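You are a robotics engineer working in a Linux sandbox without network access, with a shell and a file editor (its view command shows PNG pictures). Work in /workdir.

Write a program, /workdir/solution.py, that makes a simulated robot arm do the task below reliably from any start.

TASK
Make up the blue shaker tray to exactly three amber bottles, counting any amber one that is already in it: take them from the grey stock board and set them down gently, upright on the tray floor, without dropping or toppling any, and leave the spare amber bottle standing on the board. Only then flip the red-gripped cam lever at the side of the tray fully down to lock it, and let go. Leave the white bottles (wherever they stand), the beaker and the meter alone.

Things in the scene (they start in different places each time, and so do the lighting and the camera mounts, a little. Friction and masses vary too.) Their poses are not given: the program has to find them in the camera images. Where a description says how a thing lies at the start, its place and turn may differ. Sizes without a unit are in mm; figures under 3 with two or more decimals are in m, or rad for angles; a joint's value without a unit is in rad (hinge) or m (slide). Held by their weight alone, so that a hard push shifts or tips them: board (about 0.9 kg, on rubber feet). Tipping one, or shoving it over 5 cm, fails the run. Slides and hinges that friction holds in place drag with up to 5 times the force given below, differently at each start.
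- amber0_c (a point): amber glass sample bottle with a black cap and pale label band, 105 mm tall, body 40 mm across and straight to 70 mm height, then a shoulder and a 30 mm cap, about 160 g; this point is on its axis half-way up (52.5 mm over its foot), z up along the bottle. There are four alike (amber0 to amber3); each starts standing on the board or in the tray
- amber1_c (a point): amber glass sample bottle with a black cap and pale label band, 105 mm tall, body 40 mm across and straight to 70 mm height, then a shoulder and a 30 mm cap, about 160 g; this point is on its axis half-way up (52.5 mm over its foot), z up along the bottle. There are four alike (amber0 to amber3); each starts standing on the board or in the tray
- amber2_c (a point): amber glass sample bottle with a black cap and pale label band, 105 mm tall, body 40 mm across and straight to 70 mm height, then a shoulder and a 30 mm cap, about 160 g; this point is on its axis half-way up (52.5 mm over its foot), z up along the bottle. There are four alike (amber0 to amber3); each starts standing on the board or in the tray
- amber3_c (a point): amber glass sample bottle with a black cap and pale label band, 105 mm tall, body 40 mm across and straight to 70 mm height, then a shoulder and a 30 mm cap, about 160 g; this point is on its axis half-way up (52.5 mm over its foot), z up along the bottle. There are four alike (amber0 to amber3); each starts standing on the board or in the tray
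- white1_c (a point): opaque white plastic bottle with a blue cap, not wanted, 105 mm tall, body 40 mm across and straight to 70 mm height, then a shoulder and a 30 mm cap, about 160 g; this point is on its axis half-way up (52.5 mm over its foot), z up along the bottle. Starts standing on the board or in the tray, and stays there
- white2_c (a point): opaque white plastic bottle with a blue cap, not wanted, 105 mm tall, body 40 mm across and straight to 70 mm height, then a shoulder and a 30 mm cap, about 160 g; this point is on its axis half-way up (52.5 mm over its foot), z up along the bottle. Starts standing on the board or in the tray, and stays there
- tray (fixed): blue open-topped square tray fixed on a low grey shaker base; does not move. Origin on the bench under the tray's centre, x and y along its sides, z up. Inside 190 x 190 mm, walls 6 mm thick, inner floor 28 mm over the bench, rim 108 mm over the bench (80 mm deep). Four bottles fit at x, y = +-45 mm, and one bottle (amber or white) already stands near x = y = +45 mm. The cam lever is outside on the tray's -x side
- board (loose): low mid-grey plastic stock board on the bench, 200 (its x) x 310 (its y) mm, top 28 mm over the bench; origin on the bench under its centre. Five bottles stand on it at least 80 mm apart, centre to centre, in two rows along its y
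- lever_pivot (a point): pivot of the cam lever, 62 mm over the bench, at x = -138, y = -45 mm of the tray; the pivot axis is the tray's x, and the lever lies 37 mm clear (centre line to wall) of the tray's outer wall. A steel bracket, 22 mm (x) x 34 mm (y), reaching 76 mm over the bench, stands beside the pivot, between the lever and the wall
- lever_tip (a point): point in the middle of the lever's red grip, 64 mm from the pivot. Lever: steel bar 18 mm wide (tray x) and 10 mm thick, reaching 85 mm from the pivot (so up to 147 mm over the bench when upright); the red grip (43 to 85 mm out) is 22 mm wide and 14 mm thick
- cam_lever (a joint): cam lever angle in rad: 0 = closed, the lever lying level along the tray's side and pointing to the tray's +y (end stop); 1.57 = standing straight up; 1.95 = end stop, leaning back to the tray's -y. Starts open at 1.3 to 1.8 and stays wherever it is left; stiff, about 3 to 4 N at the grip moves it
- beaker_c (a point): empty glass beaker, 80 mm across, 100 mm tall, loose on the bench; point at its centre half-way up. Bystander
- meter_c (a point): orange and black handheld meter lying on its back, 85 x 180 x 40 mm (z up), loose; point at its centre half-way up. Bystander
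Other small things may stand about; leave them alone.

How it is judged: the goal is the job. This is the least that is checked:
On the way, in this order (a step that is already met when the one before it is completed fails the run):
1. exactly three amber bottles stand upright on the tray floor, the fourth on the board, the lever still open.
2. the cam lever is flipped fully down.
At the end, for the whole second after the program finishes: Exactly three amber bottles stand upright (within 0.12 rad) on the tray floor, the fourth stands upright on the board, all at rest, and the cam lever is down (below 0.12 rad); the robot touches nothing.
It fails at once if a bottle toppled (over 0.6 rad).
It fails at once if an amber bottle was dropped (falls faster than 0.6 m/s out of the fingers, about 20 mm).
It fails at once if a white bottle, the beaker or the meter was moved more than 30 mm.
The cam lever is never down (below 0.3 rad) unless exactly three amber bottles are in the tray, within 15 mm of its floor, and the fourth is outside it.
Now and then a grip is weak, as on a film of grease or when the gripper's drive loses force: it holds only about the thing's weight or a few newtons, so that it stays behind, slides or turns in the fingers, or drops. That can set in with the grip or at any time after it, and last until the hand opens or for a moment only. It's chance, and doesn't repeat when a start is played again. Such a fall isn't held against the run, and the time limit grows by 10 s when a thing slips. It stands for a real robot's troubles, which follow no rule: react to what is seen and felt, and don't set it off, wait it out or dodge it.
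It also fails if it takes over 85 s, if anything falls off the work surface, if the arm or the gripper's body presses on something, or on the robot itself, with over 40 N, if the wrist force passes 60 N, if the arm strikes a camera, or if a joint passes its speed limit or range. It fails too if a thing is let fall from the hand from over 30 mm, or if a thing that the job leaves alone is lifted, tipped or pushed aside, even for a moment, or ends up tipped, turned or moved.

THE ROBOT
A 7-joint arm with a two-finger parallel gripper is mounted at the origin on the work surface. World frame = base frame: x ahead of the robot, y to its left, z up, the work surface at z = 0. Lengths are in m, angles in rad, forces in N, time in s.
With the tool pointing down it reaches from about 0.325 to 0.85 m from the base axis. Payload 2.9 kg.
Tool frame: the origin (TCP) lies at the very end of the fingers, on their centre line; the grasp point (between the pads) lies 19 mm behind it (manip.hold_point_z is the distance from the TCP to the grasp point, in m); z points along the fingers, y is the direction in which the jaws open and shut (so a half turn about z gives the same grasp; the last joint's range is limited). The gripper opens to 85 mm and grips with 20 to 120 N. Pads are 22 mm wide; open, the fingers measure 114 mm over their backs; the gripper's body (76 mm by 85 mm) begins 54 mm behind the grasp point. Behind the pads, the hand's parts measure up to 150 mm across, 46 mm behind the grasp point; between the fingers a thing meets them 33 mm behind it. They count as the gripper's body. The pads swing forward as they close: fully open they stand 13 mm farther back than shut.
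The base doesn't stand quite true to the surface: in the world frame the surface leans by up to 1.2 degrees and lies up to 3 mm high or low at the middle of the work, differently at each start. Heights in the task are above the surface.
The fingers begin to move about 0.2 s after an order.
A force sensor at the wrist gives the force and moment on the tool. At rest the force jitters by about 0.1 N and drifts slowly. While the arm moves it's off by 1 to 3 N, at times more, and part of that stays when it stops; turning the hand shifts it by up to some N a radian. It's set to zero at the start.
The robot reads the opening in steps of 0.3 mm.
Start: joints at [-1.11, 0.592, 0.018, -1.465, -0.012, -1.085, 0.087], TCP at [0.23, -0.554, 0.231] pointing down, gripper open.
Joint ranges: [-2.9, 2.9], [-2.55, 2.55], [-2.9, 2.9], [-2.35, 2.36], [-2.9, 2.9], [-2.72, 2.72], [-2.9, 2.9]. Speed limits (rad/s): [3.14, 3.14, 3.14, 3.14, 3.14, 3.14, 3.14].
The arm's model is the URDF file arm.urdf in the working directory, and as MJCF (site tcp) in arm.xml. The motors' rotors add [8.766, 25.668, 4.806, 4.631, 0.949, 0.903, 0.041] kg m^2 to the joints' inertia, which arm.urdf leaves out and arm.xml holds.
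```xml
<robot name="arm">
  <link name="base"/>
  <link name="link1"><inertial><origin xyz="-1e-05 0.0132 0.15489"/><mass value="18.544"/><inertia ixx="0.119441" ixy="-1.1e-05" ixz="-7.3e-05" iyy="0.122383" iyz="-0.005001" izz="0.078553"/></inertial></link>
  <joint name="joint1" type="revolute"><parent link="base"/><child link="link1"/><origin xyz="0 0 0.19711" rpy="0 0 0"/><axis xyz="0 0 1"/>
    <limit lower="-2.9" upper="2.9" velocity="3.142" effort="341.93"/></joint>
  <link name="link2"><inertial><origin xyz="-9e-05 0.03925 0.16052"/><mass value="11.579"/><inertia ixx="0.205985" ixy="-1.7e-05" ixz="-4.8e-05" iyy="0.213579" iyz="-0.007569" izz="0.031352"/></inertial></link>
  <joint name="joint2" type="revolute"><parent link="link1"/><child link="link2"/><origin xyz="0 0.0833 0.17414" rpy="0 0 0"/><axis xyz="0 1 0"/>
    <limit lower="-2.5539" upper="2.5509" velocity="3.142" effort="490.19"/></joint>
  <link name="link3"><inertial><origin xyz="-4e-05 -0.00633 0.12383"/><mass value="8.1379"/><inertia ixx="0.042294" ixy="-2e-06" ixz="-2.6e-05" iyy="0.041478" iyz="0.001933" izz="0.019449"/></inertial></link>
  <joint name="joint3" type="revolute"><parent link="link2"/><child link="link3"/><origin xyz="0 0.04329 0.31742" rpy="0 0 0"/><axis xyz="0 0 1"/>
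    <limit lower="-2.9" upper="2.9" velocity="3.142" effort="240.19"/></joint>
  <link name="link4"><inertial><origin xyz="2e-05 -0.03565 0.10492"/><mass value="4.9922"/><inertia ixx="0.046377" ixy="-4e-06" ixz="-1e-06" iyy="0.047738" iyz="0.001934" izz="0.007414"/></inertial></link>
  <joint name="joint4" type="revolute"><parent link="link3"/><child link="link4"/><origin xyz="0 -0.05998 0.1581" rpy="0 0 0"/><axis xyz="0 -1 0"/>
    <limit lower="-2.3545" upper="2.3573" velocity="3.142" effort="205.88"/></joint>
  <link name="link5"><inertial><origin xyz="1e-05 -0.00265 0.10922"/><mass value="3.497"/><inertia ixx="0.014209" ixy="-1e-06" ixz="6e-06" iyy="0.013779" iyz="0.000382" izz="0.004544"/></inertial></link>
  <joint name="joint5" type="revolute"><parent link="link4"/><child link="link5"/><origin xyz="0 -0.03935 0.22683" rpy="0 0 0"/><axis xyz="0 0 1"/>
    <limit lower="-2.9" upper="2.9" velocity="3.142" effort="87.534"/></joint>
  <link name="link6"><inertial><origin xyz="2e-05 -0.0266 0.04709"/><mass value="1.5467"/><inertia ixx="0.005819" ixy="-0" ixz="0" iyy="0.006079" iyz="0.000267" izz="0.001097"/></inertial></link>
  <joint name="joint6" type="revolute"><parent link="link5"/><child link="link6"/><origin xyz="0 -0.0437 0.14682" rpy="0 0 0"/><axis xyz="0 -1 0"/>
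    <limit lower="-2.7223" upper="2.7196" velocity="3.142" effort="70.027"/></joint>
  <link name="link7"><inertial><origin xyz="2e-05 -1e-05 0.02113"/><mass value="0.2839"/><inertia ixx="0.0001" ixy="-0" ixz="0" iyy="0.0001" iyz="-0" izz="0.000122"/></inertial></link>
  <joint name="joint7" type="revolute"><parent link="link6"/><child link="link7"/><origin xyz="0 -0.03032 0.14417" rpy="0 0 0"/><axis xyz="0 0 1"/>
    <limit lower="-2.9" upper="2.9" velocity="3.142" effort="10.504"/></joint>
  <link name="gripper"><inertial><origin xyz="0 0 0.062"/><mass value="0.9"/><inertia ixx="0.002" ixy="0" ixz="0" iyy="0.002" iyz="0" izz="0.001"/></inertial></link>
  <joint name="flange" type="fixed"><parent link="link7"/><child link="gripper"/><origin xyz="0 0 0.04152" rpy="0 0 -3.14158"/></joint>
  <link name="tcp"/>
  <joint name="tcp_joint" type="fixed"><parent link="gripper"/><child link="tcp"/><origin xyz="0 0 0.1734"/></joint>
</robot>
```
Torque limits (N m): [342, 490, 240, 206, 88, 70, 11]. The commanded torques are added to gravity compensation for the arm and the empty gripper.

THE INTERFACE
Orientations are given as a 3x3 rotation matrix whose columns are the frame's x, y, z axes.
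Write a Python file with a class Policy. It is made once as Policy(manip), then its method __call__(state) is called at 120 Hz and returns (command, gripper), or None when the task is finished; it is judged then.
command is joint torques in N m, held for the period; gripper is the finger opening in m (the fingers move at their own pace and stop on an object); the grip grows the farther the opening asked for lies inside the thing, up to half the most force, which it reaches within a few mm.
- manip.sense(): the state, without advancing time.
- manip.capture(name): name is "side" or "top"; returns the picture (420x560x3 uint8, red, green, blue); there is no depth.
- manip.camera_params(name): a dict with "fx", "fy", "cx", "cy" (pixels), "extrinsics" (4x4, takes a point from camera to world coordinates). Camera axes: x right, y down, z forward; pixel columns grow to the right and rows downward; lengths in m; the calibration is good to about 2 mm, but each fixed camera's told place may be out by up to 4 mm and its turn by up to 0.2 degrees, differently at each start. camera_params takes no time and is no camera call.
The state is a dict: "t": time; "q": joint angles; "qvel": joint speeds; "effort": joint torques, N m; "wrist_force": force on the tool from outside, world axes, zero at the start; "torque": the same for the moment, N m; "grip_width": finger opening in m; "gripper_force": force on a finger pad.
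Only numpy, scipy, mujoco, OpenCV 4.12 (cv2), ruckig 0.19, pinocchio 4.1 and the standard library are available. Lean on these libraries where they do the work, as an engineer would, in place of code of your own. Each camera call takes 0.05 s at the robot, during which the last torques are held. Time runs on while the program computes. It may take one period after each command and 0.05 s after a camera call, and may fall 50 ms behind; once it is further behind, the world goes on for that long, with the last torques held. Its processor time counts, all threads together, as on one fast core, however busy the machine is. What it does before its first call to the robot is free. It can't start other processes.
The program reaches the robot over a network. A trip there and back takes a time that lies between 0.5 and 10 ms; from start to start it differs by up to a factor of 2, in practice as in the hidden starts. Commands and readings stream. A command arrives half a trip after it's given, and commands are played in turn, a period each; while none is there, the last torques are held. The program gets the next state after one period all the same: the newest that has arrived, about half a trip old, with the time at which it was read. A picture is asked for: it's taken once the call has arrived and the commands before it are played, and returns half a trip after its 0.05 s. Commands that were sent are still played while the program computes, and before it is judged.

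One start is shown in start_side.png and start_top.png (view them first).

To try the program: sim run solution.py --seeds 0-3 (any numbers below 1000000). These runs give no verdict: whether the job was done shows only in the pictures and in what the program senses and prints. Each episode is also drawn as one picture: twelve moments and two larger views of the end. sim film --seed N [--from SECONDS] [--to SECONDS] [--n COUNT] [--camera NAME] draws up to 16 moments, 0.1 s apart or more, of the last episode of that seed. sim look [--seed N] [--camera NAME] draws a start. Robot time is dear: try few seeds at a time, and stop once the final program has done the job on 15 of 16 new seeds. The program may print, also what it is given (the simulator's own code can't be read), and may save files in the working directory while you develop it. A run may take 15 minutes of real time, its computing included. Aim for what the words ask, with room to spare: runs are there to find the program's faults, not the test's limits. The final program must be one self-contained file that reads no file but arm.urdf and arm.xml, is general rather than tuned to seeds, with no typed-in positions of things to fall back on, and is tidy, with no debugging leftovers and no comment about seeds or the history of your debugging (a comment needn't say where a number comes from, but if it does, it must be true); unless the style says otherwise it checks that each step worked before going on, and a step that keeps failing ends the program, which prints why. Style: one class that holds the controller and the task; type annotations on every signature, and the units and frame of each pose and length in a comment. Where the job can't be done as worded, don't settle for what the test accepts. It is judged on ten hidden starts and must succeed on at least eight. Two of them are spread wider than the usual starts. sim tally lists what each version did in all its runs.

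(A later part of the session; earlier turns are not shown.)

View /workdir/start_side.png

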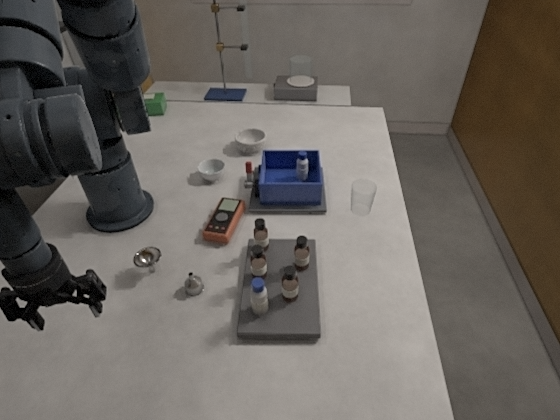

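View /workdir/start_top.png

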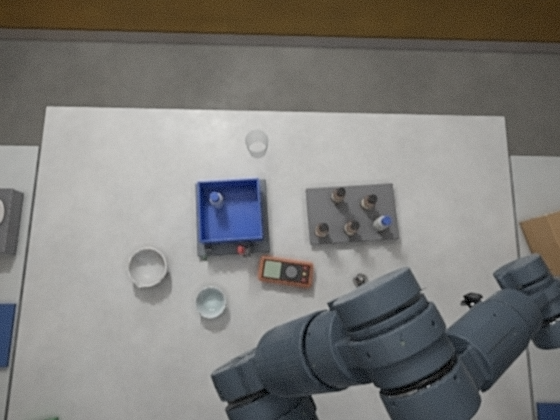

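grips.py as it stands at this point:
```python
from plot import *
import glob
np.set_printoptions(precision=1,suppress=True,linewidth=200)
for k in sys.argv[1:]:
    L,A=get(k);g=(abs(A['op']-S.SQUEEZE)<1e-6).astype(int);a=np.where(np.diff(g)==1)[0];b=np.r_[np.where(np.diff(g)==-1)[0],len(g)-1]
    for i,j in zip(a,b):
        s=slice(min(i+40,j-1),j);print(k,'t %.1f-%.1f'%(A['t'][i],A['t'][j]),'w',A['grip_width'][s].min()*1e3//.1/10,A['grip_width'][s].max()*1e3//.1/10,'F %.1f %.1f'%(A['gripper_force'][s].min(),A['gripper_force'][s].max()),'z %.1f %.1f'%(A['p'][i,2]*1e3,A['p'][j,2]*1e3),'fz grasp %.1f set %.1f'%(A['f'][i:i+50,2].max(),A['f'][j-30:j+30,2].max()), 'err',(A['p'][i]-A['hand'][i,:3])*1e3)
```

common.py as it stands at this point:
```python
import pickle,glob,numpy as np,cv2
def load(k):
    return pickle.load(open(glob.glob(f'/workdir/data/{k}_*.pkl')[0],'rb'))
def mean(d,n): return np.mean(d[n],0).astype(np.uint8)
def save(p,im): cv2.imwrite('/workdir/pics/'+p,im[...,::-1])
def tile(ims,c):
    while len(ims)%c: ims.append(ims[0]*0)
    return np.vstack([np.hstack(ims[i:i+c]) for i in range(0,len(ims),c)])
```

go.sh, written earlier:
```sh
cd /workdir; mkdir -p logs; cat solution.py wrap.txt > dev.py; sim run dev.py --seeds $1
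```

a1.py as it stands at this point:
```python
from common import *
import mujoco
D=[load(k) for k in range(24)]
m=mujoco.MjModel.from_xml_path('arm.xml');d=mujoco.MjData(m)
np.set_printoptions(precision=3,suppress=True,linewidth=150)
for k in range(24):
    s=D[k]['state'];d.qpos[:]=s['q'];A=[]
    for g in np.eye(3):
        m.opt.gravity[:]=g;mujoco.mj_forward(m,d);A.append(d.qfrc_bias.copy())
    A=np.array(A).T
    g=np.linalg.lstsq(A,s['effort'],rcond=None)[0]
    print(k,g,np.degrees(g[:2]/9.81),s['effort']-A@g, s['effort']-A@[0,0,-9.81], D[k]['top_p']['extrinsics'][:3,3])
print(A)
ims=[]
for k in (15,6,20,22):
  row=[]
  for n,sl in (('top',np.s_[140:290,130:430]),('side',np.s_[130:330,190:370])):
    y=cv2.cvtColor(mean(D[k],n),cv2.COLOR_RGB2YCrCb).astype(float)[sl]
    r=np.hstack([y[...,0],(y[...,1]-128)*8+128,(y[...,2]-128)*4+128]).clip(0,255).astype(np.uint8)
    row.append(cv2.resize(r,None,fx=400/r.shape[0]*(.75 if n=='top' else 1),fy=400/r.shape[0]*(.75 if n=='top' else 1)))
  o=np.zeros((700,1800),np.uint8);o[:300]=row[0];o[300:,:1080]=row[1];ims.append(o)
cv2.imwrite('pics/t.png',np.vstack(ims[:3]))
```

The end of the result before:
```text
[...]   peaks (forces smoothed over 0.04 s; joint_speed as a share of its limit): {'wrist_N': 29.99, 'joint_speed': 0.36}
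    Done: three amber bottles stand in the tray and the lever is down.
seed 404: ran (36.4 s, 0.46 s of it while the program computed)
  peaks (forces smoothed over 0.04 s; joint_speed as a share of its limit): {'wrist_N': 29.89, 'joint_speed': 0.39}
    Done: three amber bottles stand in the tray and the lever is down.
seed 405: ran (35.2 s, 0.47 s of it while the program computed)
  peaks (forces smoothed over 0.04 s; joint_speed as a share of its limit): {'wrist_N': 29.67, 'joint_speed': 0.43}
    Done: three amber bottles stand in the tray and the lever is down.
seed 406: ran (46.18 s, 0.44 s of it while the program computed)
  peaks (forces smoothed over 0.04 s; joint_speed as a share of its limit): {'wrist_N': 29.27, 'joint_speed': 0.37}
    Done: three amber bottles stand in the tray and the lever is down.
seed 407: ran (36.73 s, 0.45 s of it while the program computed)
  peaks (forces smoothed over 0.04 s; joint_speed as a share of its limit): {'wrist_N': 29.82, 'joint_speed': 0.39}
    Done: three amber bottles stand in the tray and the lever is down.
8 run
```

```bash
cd /workdir; sim film --seed 402 --from 2 --to 47 --n 16; bash go.sh 402 | tee o.txt; k=$(grep -o 'logs/[0-9]*' o.txt | cut -d/ -f2); python grips.py $k; python plot.py $k
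```

View /workdir/pics/part_4_402.png

View /workdir/pics/p.png

```text
picture: /workdir/pics/part_4_402.png
seed 402: ran (35.55 s, 0.44 s of it while the program computed)
  peaks (forces smoothed over 0.04 s; joint_speed as a share of its limit): {'wrist_N': 30.15, 'joint_speed': 0.36}
  printed:
    [0.72, 0.76, 0.73, 0.62, 0.56, 0.55]
    t 1.2 Atr Wbo Wbo Abo Abo Abo
    [0.76, 0.75, 0.74, 0.73, 0.71, 0.63]
    t 24.5 Wbo[ 0.1 -0.9] Atr[-1.5 -0.6] Wbo[-0.5 -1.9] Atr[-0.8  2.2] Atr[-0.6 -5.5] Abo[-0.4  2.2]
    lever True z 70.9
    Done: three amber bottles stand in the tray and the lever is down.
    log /workdir/logs/28570.pkl
seed 402 drawn, picture: /workdir/pics/film_101_402.png
1 run
28570 t 5.6-11.1 w 28.1 28.1 F 59.1 59.8 z 114.5 114.3 fz grasp 4.8 set 5.2 err [0.4 0.7 0.5]
28570 t 15.3-20.9 w 28.1 28.1 F 58.9 60.0 z 114.2 114.0 fz grasp 3.4 set 5.0 err [-0.5  2.6  0.2]
```

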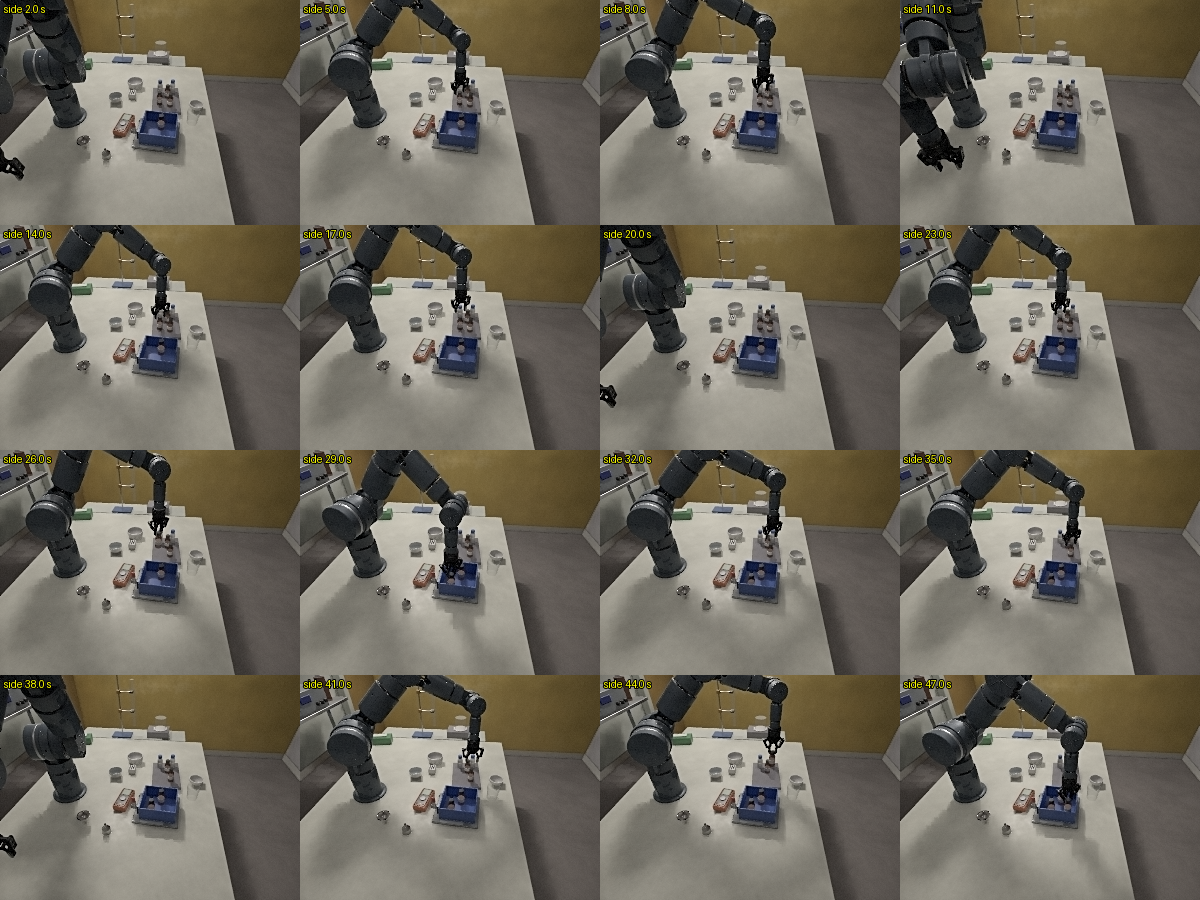

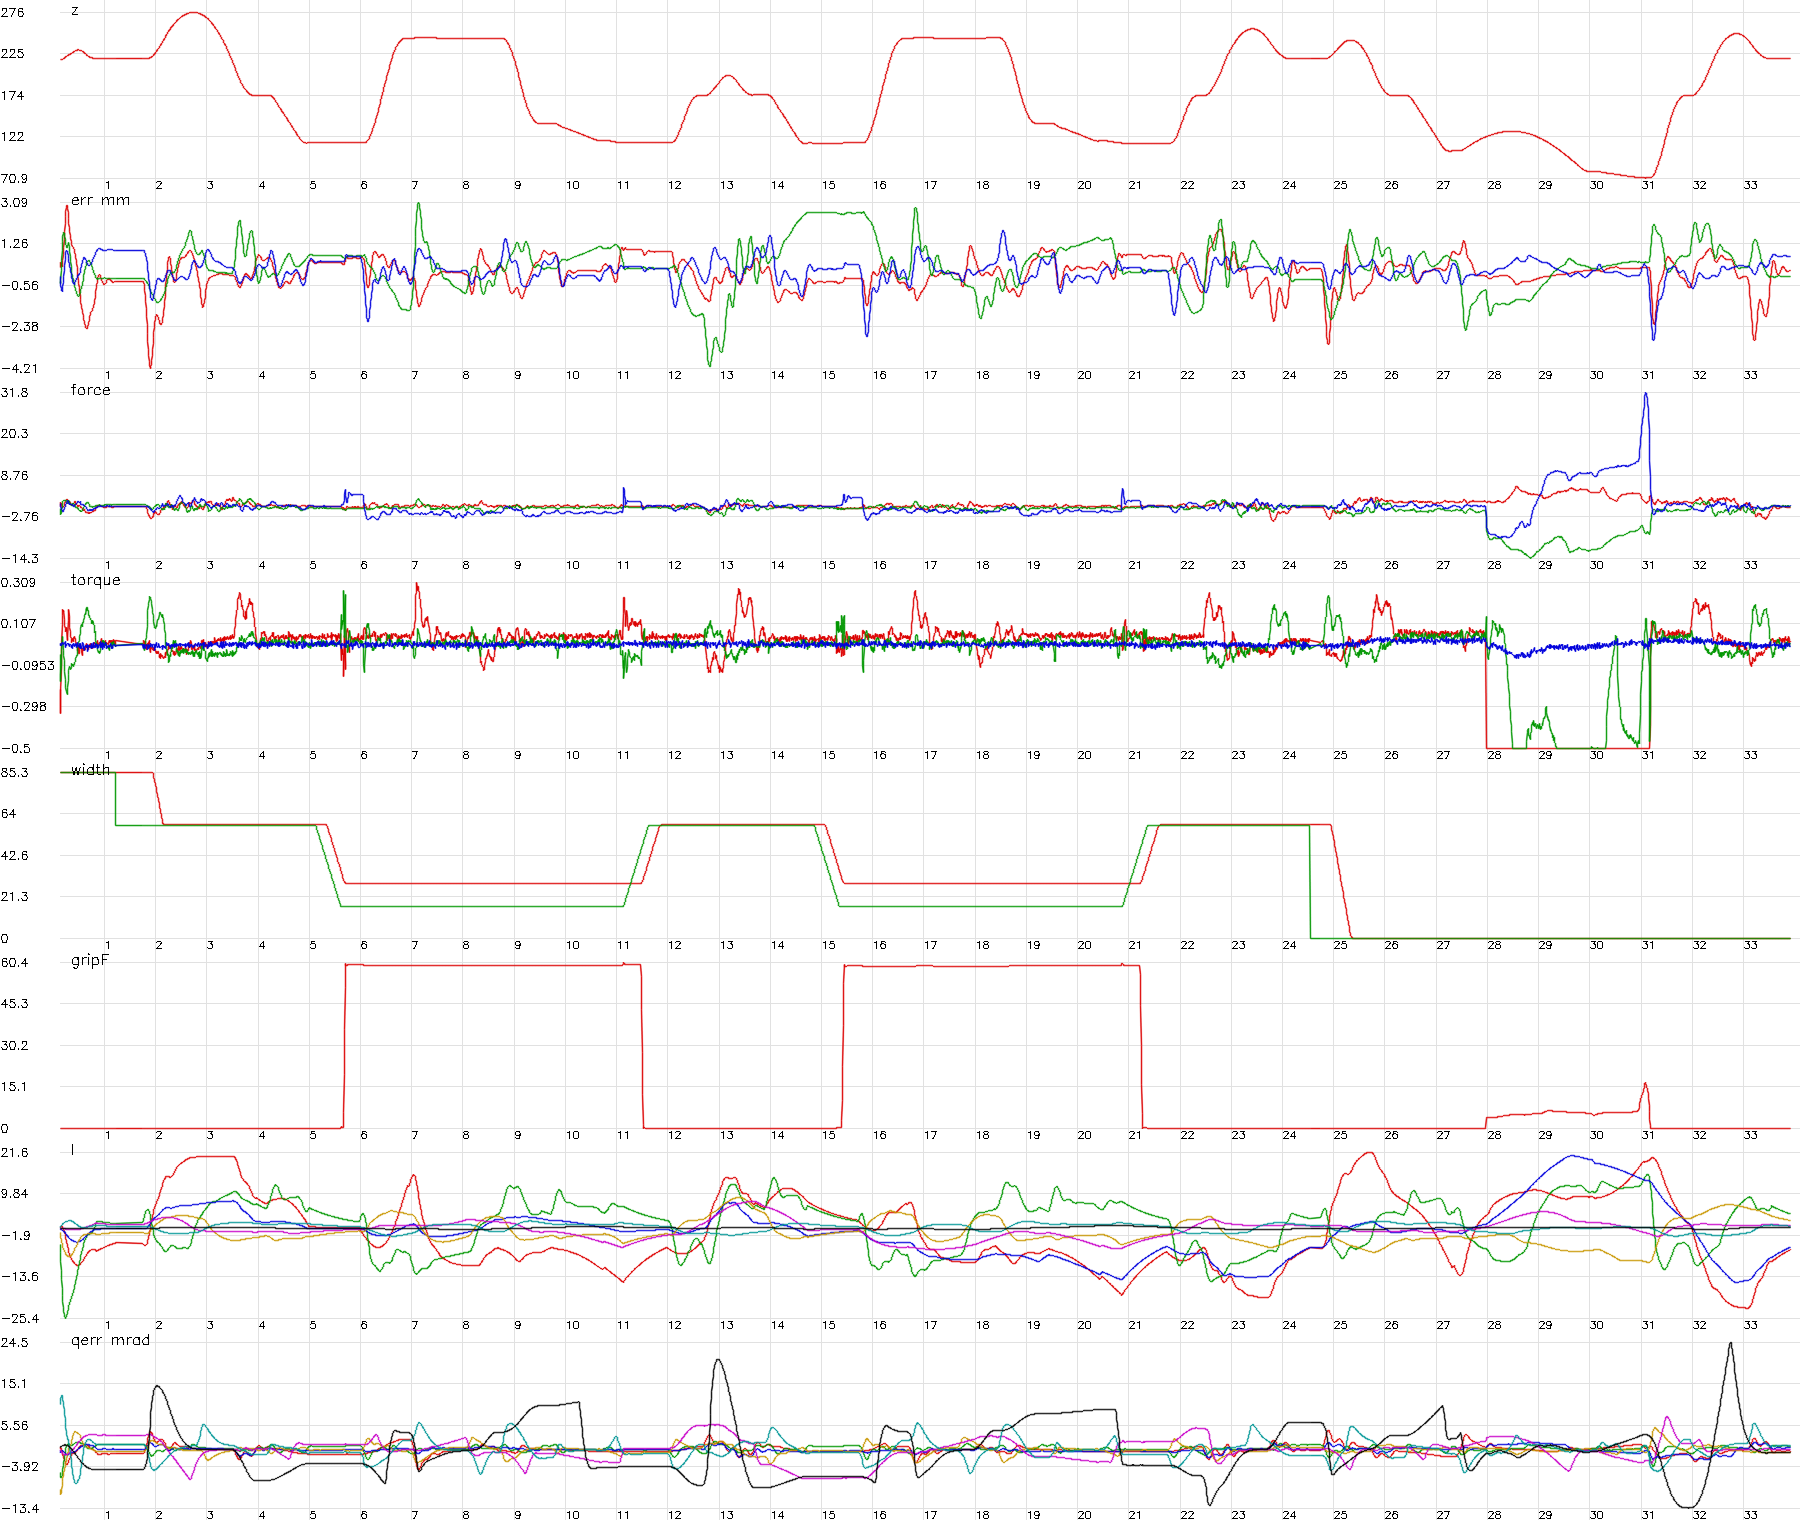

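```bash
cd /workdir; sim run solution.py --seeds 408-415 | grep -v "drawn\|printed"; python -c "
import cv2,glob,numpy as np
from common import tile
o=[]
for s in range(400,416):
    f=sorted(glob.glob(f'pics/film_*_{s}.png'),key=lambda f:int(f.split('_')[1]))[0];im=cv2.imread(f)
    a=cv2.resize(im[675+140:675+310,130:470],None,fx=1.7,fy=1.7,interpolation=cv2.INTER_CUBIC);b=cv2.resize(im[675+110:675+390,600+200:600+420],(227,a.shape[0]),interpolation=cv2.INTER_CUBIC)
    a=np.hstack([a,b]);cv2.putText(a,str(s),(5,20),0,.7,(0,0,255),2);o.append(a)
cv2.imwrite('pics/t.png',tile(o,2))"; sim tally
```

View /workdir/pics/t.png

```text
seed 408: ran (48.13 s, 0.48 s of it while the program computed)
  peaks (forces smoothed over 0.04 s; joint_speed as a share of its limit): {'wrist_N': 33.09, 'joint_speed': 0.39}
    Done: three amber bottles stand in the tray and the lever is down.
seed 409: ran (52.85 s, 0.77 s of it while the program computed)
  peaks (forces smoothed over 0.04 s; joint_speed as a share of its limit): {'wrist_N': 32.21, 'joint_speed': 0.4}
    A bottle was missed, weakly held or lost; looking again.
    A bottle was missed, weakly held or lost; looking again.
    Done: three amber bottles stand in the tray and the lever is down.
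seed 410: ran (38.68 s, 0.5 s of it while the program computed)
  peaks (forces smoothed over 0.04 s; joint_speed as a share of its limit): {'wrist_N': 31.58, 'joint_speed': 0.38}
    Done: three amber bottles stand in the tray and the lever is down.
seed 411: ran (46.38 s, 0.59 s of it while the program computed)
  peaks (forces smoothed over 0.04 s; joint_speed as a share of its limit): {'wrist_N': 30.72, 'joint_speed': 0.56}
    A bottle was missed, weakly held or lost; looking again.
    Done: three amber bottles stand in the tray and the lever is down.
seed 412: ran (39.57 s, 0.46 s of it while the program computed)
  peaks (forces smoothed over 0.04 s; joint_speed as a share of its limit): {'wrist_N': 31.71, 'joint_speed': 0.38}
    Done: three amber bottles stand in the tray and the lever is down.
seed 413: ran (37.73 s, 0.44 s of it while the program computed)
  peaks (forces smoothed over 0.04 s; joint_speed as a share of its limit): {'wrist_N': 29.96, 'joint_speed': 0.37}
    Done: three amber bottles stand in the tray and the lever is down.
seed 414: ran (45.4 s, 0.56 s of it while the program computed)
  peaks (forces smoothed over 0.04 s; joint_speed as a share of its limit): {'wrist_N': 31.72, 'joint_speed': 0.56}
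    A bottle was missed, weakly held or lost; looking again.
    The bottle had slid in the fingers and met the floor early.
    Done: three amber bottles stand in the tray and the lever is down.
seed 415: ran (38.21 s, 0.42 s of it while the program computed)
  peaks (forces smoothed over 0.04 s; joint_speed as a share of its limit): {'wrist_N': 31.02, 'joint_speed': 0.57}
    Done: three amber bottles stand in the tray and the lever is down.
8 run
versions 1-5: 32 runs
version 6, f10.py: 1 runs, on seeds 10; peak wrist force 6 N, highest fall 71 mm, largest shift of a thing to be left alone 0 mm
version 7, f11.py: 1 runs, on seeds 11; peak wrist force 6 N, highest fall 107 mm, largest shift of a thing to be left alone 0 mm
version 8, f12.py: 1 runs, on seeds 12; peak wrist force 31 N, highest fall 97 mm, largest shift of a thing to be left alone 0 mm
version 9, probe.py: 40 runs, on seeds 100-139; peak wrist force 0 N, highest fall 0 mm, largest shift of a thing to be left alone 0 mm
version 10, dev.py: 4 runs, on seeds 200-203; peak wrist force 33 N, highest fall 0 mm, largest shift of a thing to be left alone 0 mm
version 11, f13.py: 1 runs, on seeds 13; peak wrist force 33 N, highest fall 0 mm, largest shift of a thing to be left alone 0 mm
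version 12, f14.py: 1 runs, on seeds 14; peak wrist force 17 N, highest fall 0 mm, largest shift of a thing to be left alone 0 mm
version 13, f14.py: 1 runs, on seeds 14; peak wrist force 6 N, highest fall 0 mm, largest shift of a thing to be left alone 0 mm
version 14, solution.py: 8 runs, on seeds 300-307; peak wrist force 33 N, highest fall 0 mm, largest shift of a thing to be left alone 0 mm
version 15, dev.py: 2 runs, on seeds 306-307; peak wrist force 30 N, highest fall 0 mm, largest shift of a thing to be left alone 0 mm
version 16, solution.py as it stands: 16 runs, on seeds 400-415; peak wrist force 33 N, highest fall 0 mm, largest shift of a thing to be left alone 0 mm
version 17, dev.py: 1 runs, on seeds 402; peak wrist force 30 N, highest fall 0 mm, largest shift of a thing to be left alone 0 mm
```

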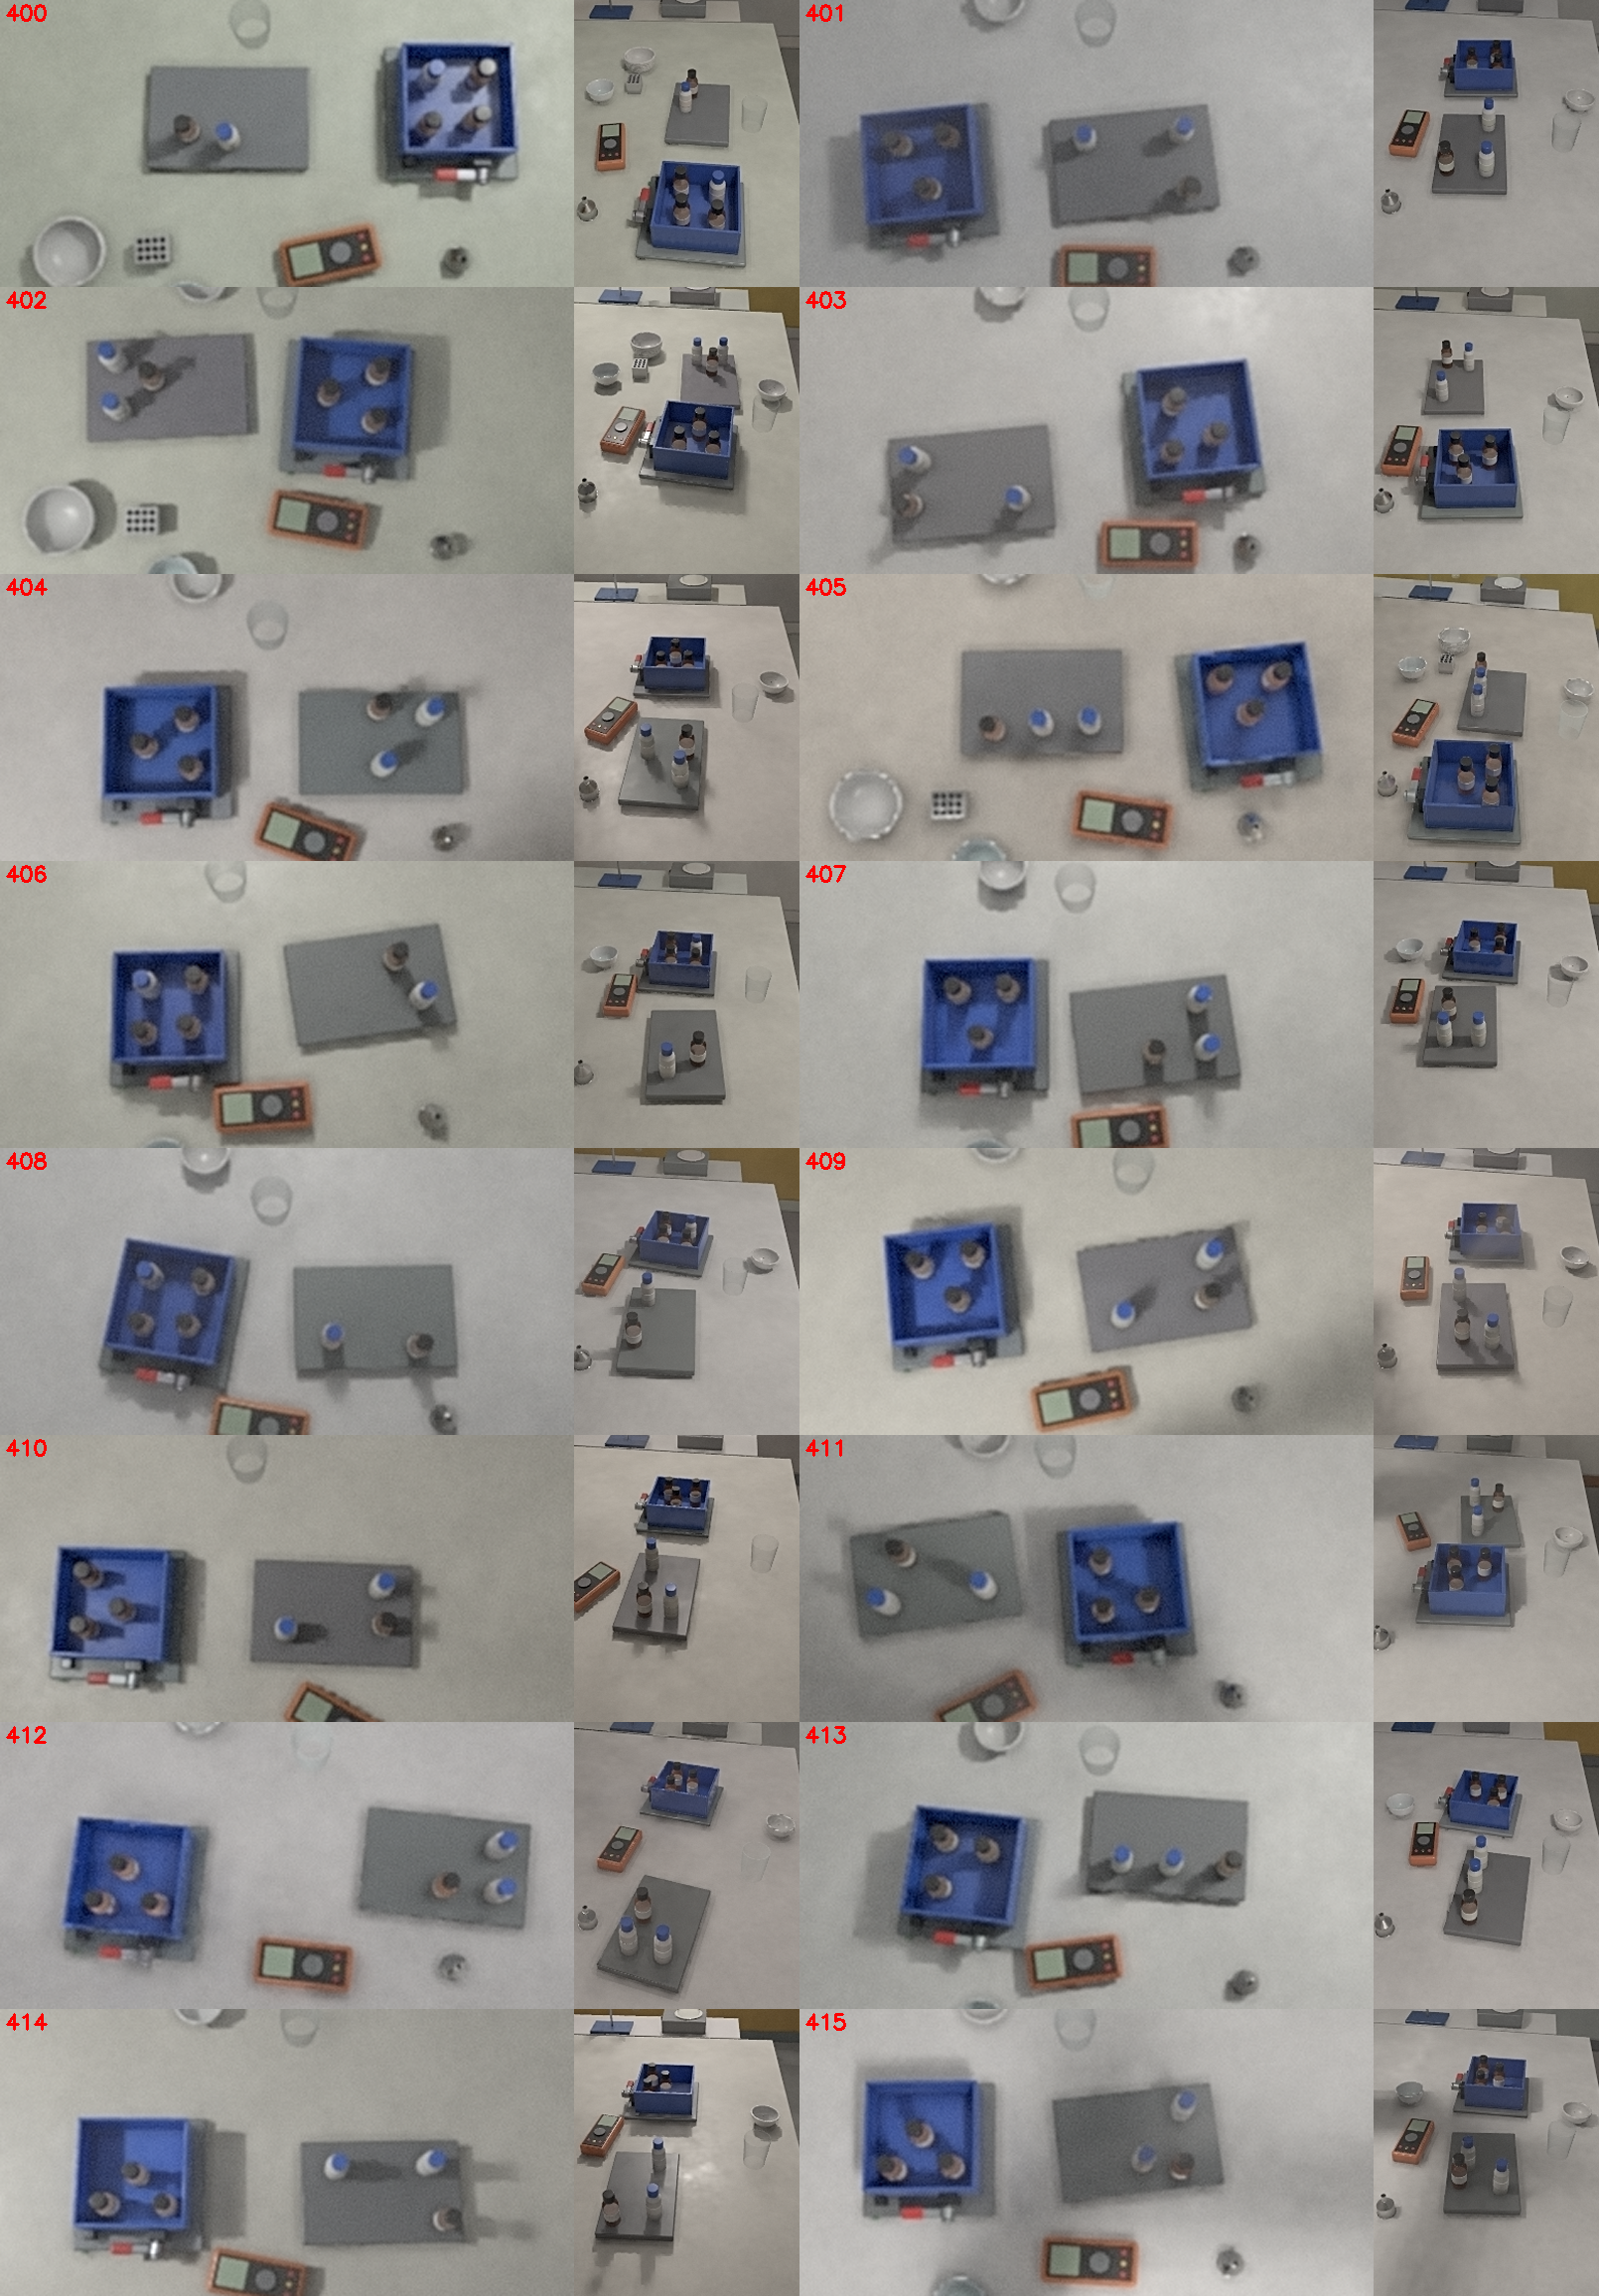

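```bash
cd /workdir; python -c "
import cv2,glob,numpy as np
f=glob.glob('pics/film_*_409.png')[0];im=cv2.imread(f)[675:,600:].astype(float);h,w=im.shape[:2]
ref=np.median(im[h//4:-h//4,w//4:-w//4],axis=(0,1));y=(im/ref)@[.114,.587,.299]
c=y[135:215,290:390];cv2.imwrite('pics/t.png',cv2.resize((c*220).clip(0,255).astype(np.uint8),None,fx=10,fy=10,interpolation=cv2.INTER_NEAREST))
np.set_printoptions(linewidth=250);print((c[12:44:2,20:76:2]*100).astype(int))"
```

View /workdir/pics/t.png

```text
[[109 111 110 111 111 108 109 109 110 109 108 107 108 108 107 107 107 106 106 104 104 104 103 104 103 103 103 102]
 [111 113 113 109 110 110 109 108 108 107 107 107 108 108 107 105 105 105 103 104 104 103 104 103 102 103 102 102]
 [110 108 111 111 109 107 109 108 107 106 105 105 106 107 107 106 106 104 103 102 103 103 102 105 103 104 104 102]
 [113 112 113 110 111 109 108 108 108 108 107 108 108 107 107 105 106 105 104 103 103 105 104 103 105 105 104 101]
 [112 112 109 110 110 111 110 107 107 107 107 106 107 106 107 106 103 103 102 102 104 104 103 105 104 105 104 103]
 [111 111 111 111 111 111 110 111 110 109 110 109 108 105 106 107 106 105 104 105 106 105 105 105 105 105 105 105]
 [113 113 111 111 110 112 112 111 111 111 110 109 108 108 106 107 106 106 104 105 104 105 105 105 107 104 105 104]
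 [112 111 113 113 113 113 113 114 112 112 111 108 108 108 105 106 106 105 103 104 105 103 103 105 105 105 105 105]
 [120 121 121 119 120 120 120 120 118 119 117 114 113 110 107 105 105 105 105 102 104 105 107 106 105 105 105 104]
 [ 32  31  35  38  39  41  48  44  45  55  50  57  60  61  62 107 104 103 104 104 102 105 105 106 107 106 105 107]
 [ 35  35  39  41  42  45  53  50  53  54  54  57  61  59  65 102 106 105 102 102 103 103 104 105 105 105 104 106]
 [ 40  40  43  42  47  49  48  45  50  54  59  60  60  60  69  87 106 105 104 104 105 103 103 104 104 103 104 104]
 [ 40  41  42  44  47  52  48  51  56  55  61  59  60  59  68  78 107 105 104 104 105 104 104 103 104 103 103 104]
 [ 40  40  42  47  48  51  54  50  55  57  61  61  58  59  69  67 107 104 103 105 105 105 103 104 103 105 105 105]
 [ 41  43  44  48  49  53  53  54  58  58  60  58  60  56  72  68 108 105 105 104 103 104 103 103 104 105 105 105]
 [ 42  45  46  48  51  53  78  80  82  63  58  59  58  58  71  70 109 105 104 105 103 103 103 104 103 105 105 105]]
```

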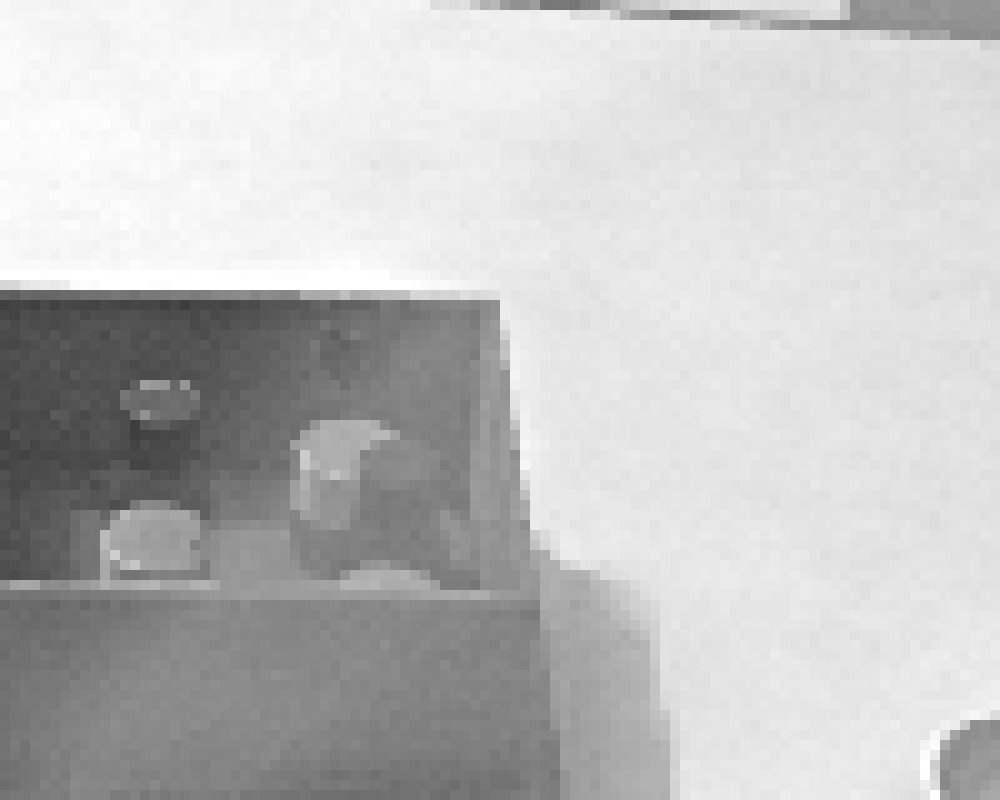

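```bash
cd /workdir; mkdir -p scratch; for f in *.py *.txt *.sh *.pk data logs; do [ "$f" != solution.py ] && mv $f scratch/; done; rm -rf __pycache__; ls; sim tally | grep "as it stands"
```

```text
arm.urdf
arm.xml
pics
scratch
solution.py
start_side.png
start_top.png
version 16, solution.py as it stands: 16 runs, on seeds 400-415; peak wrist force 33 N, highest fall 0 mm, largest shift of a thing to be left alone 0 mm
```

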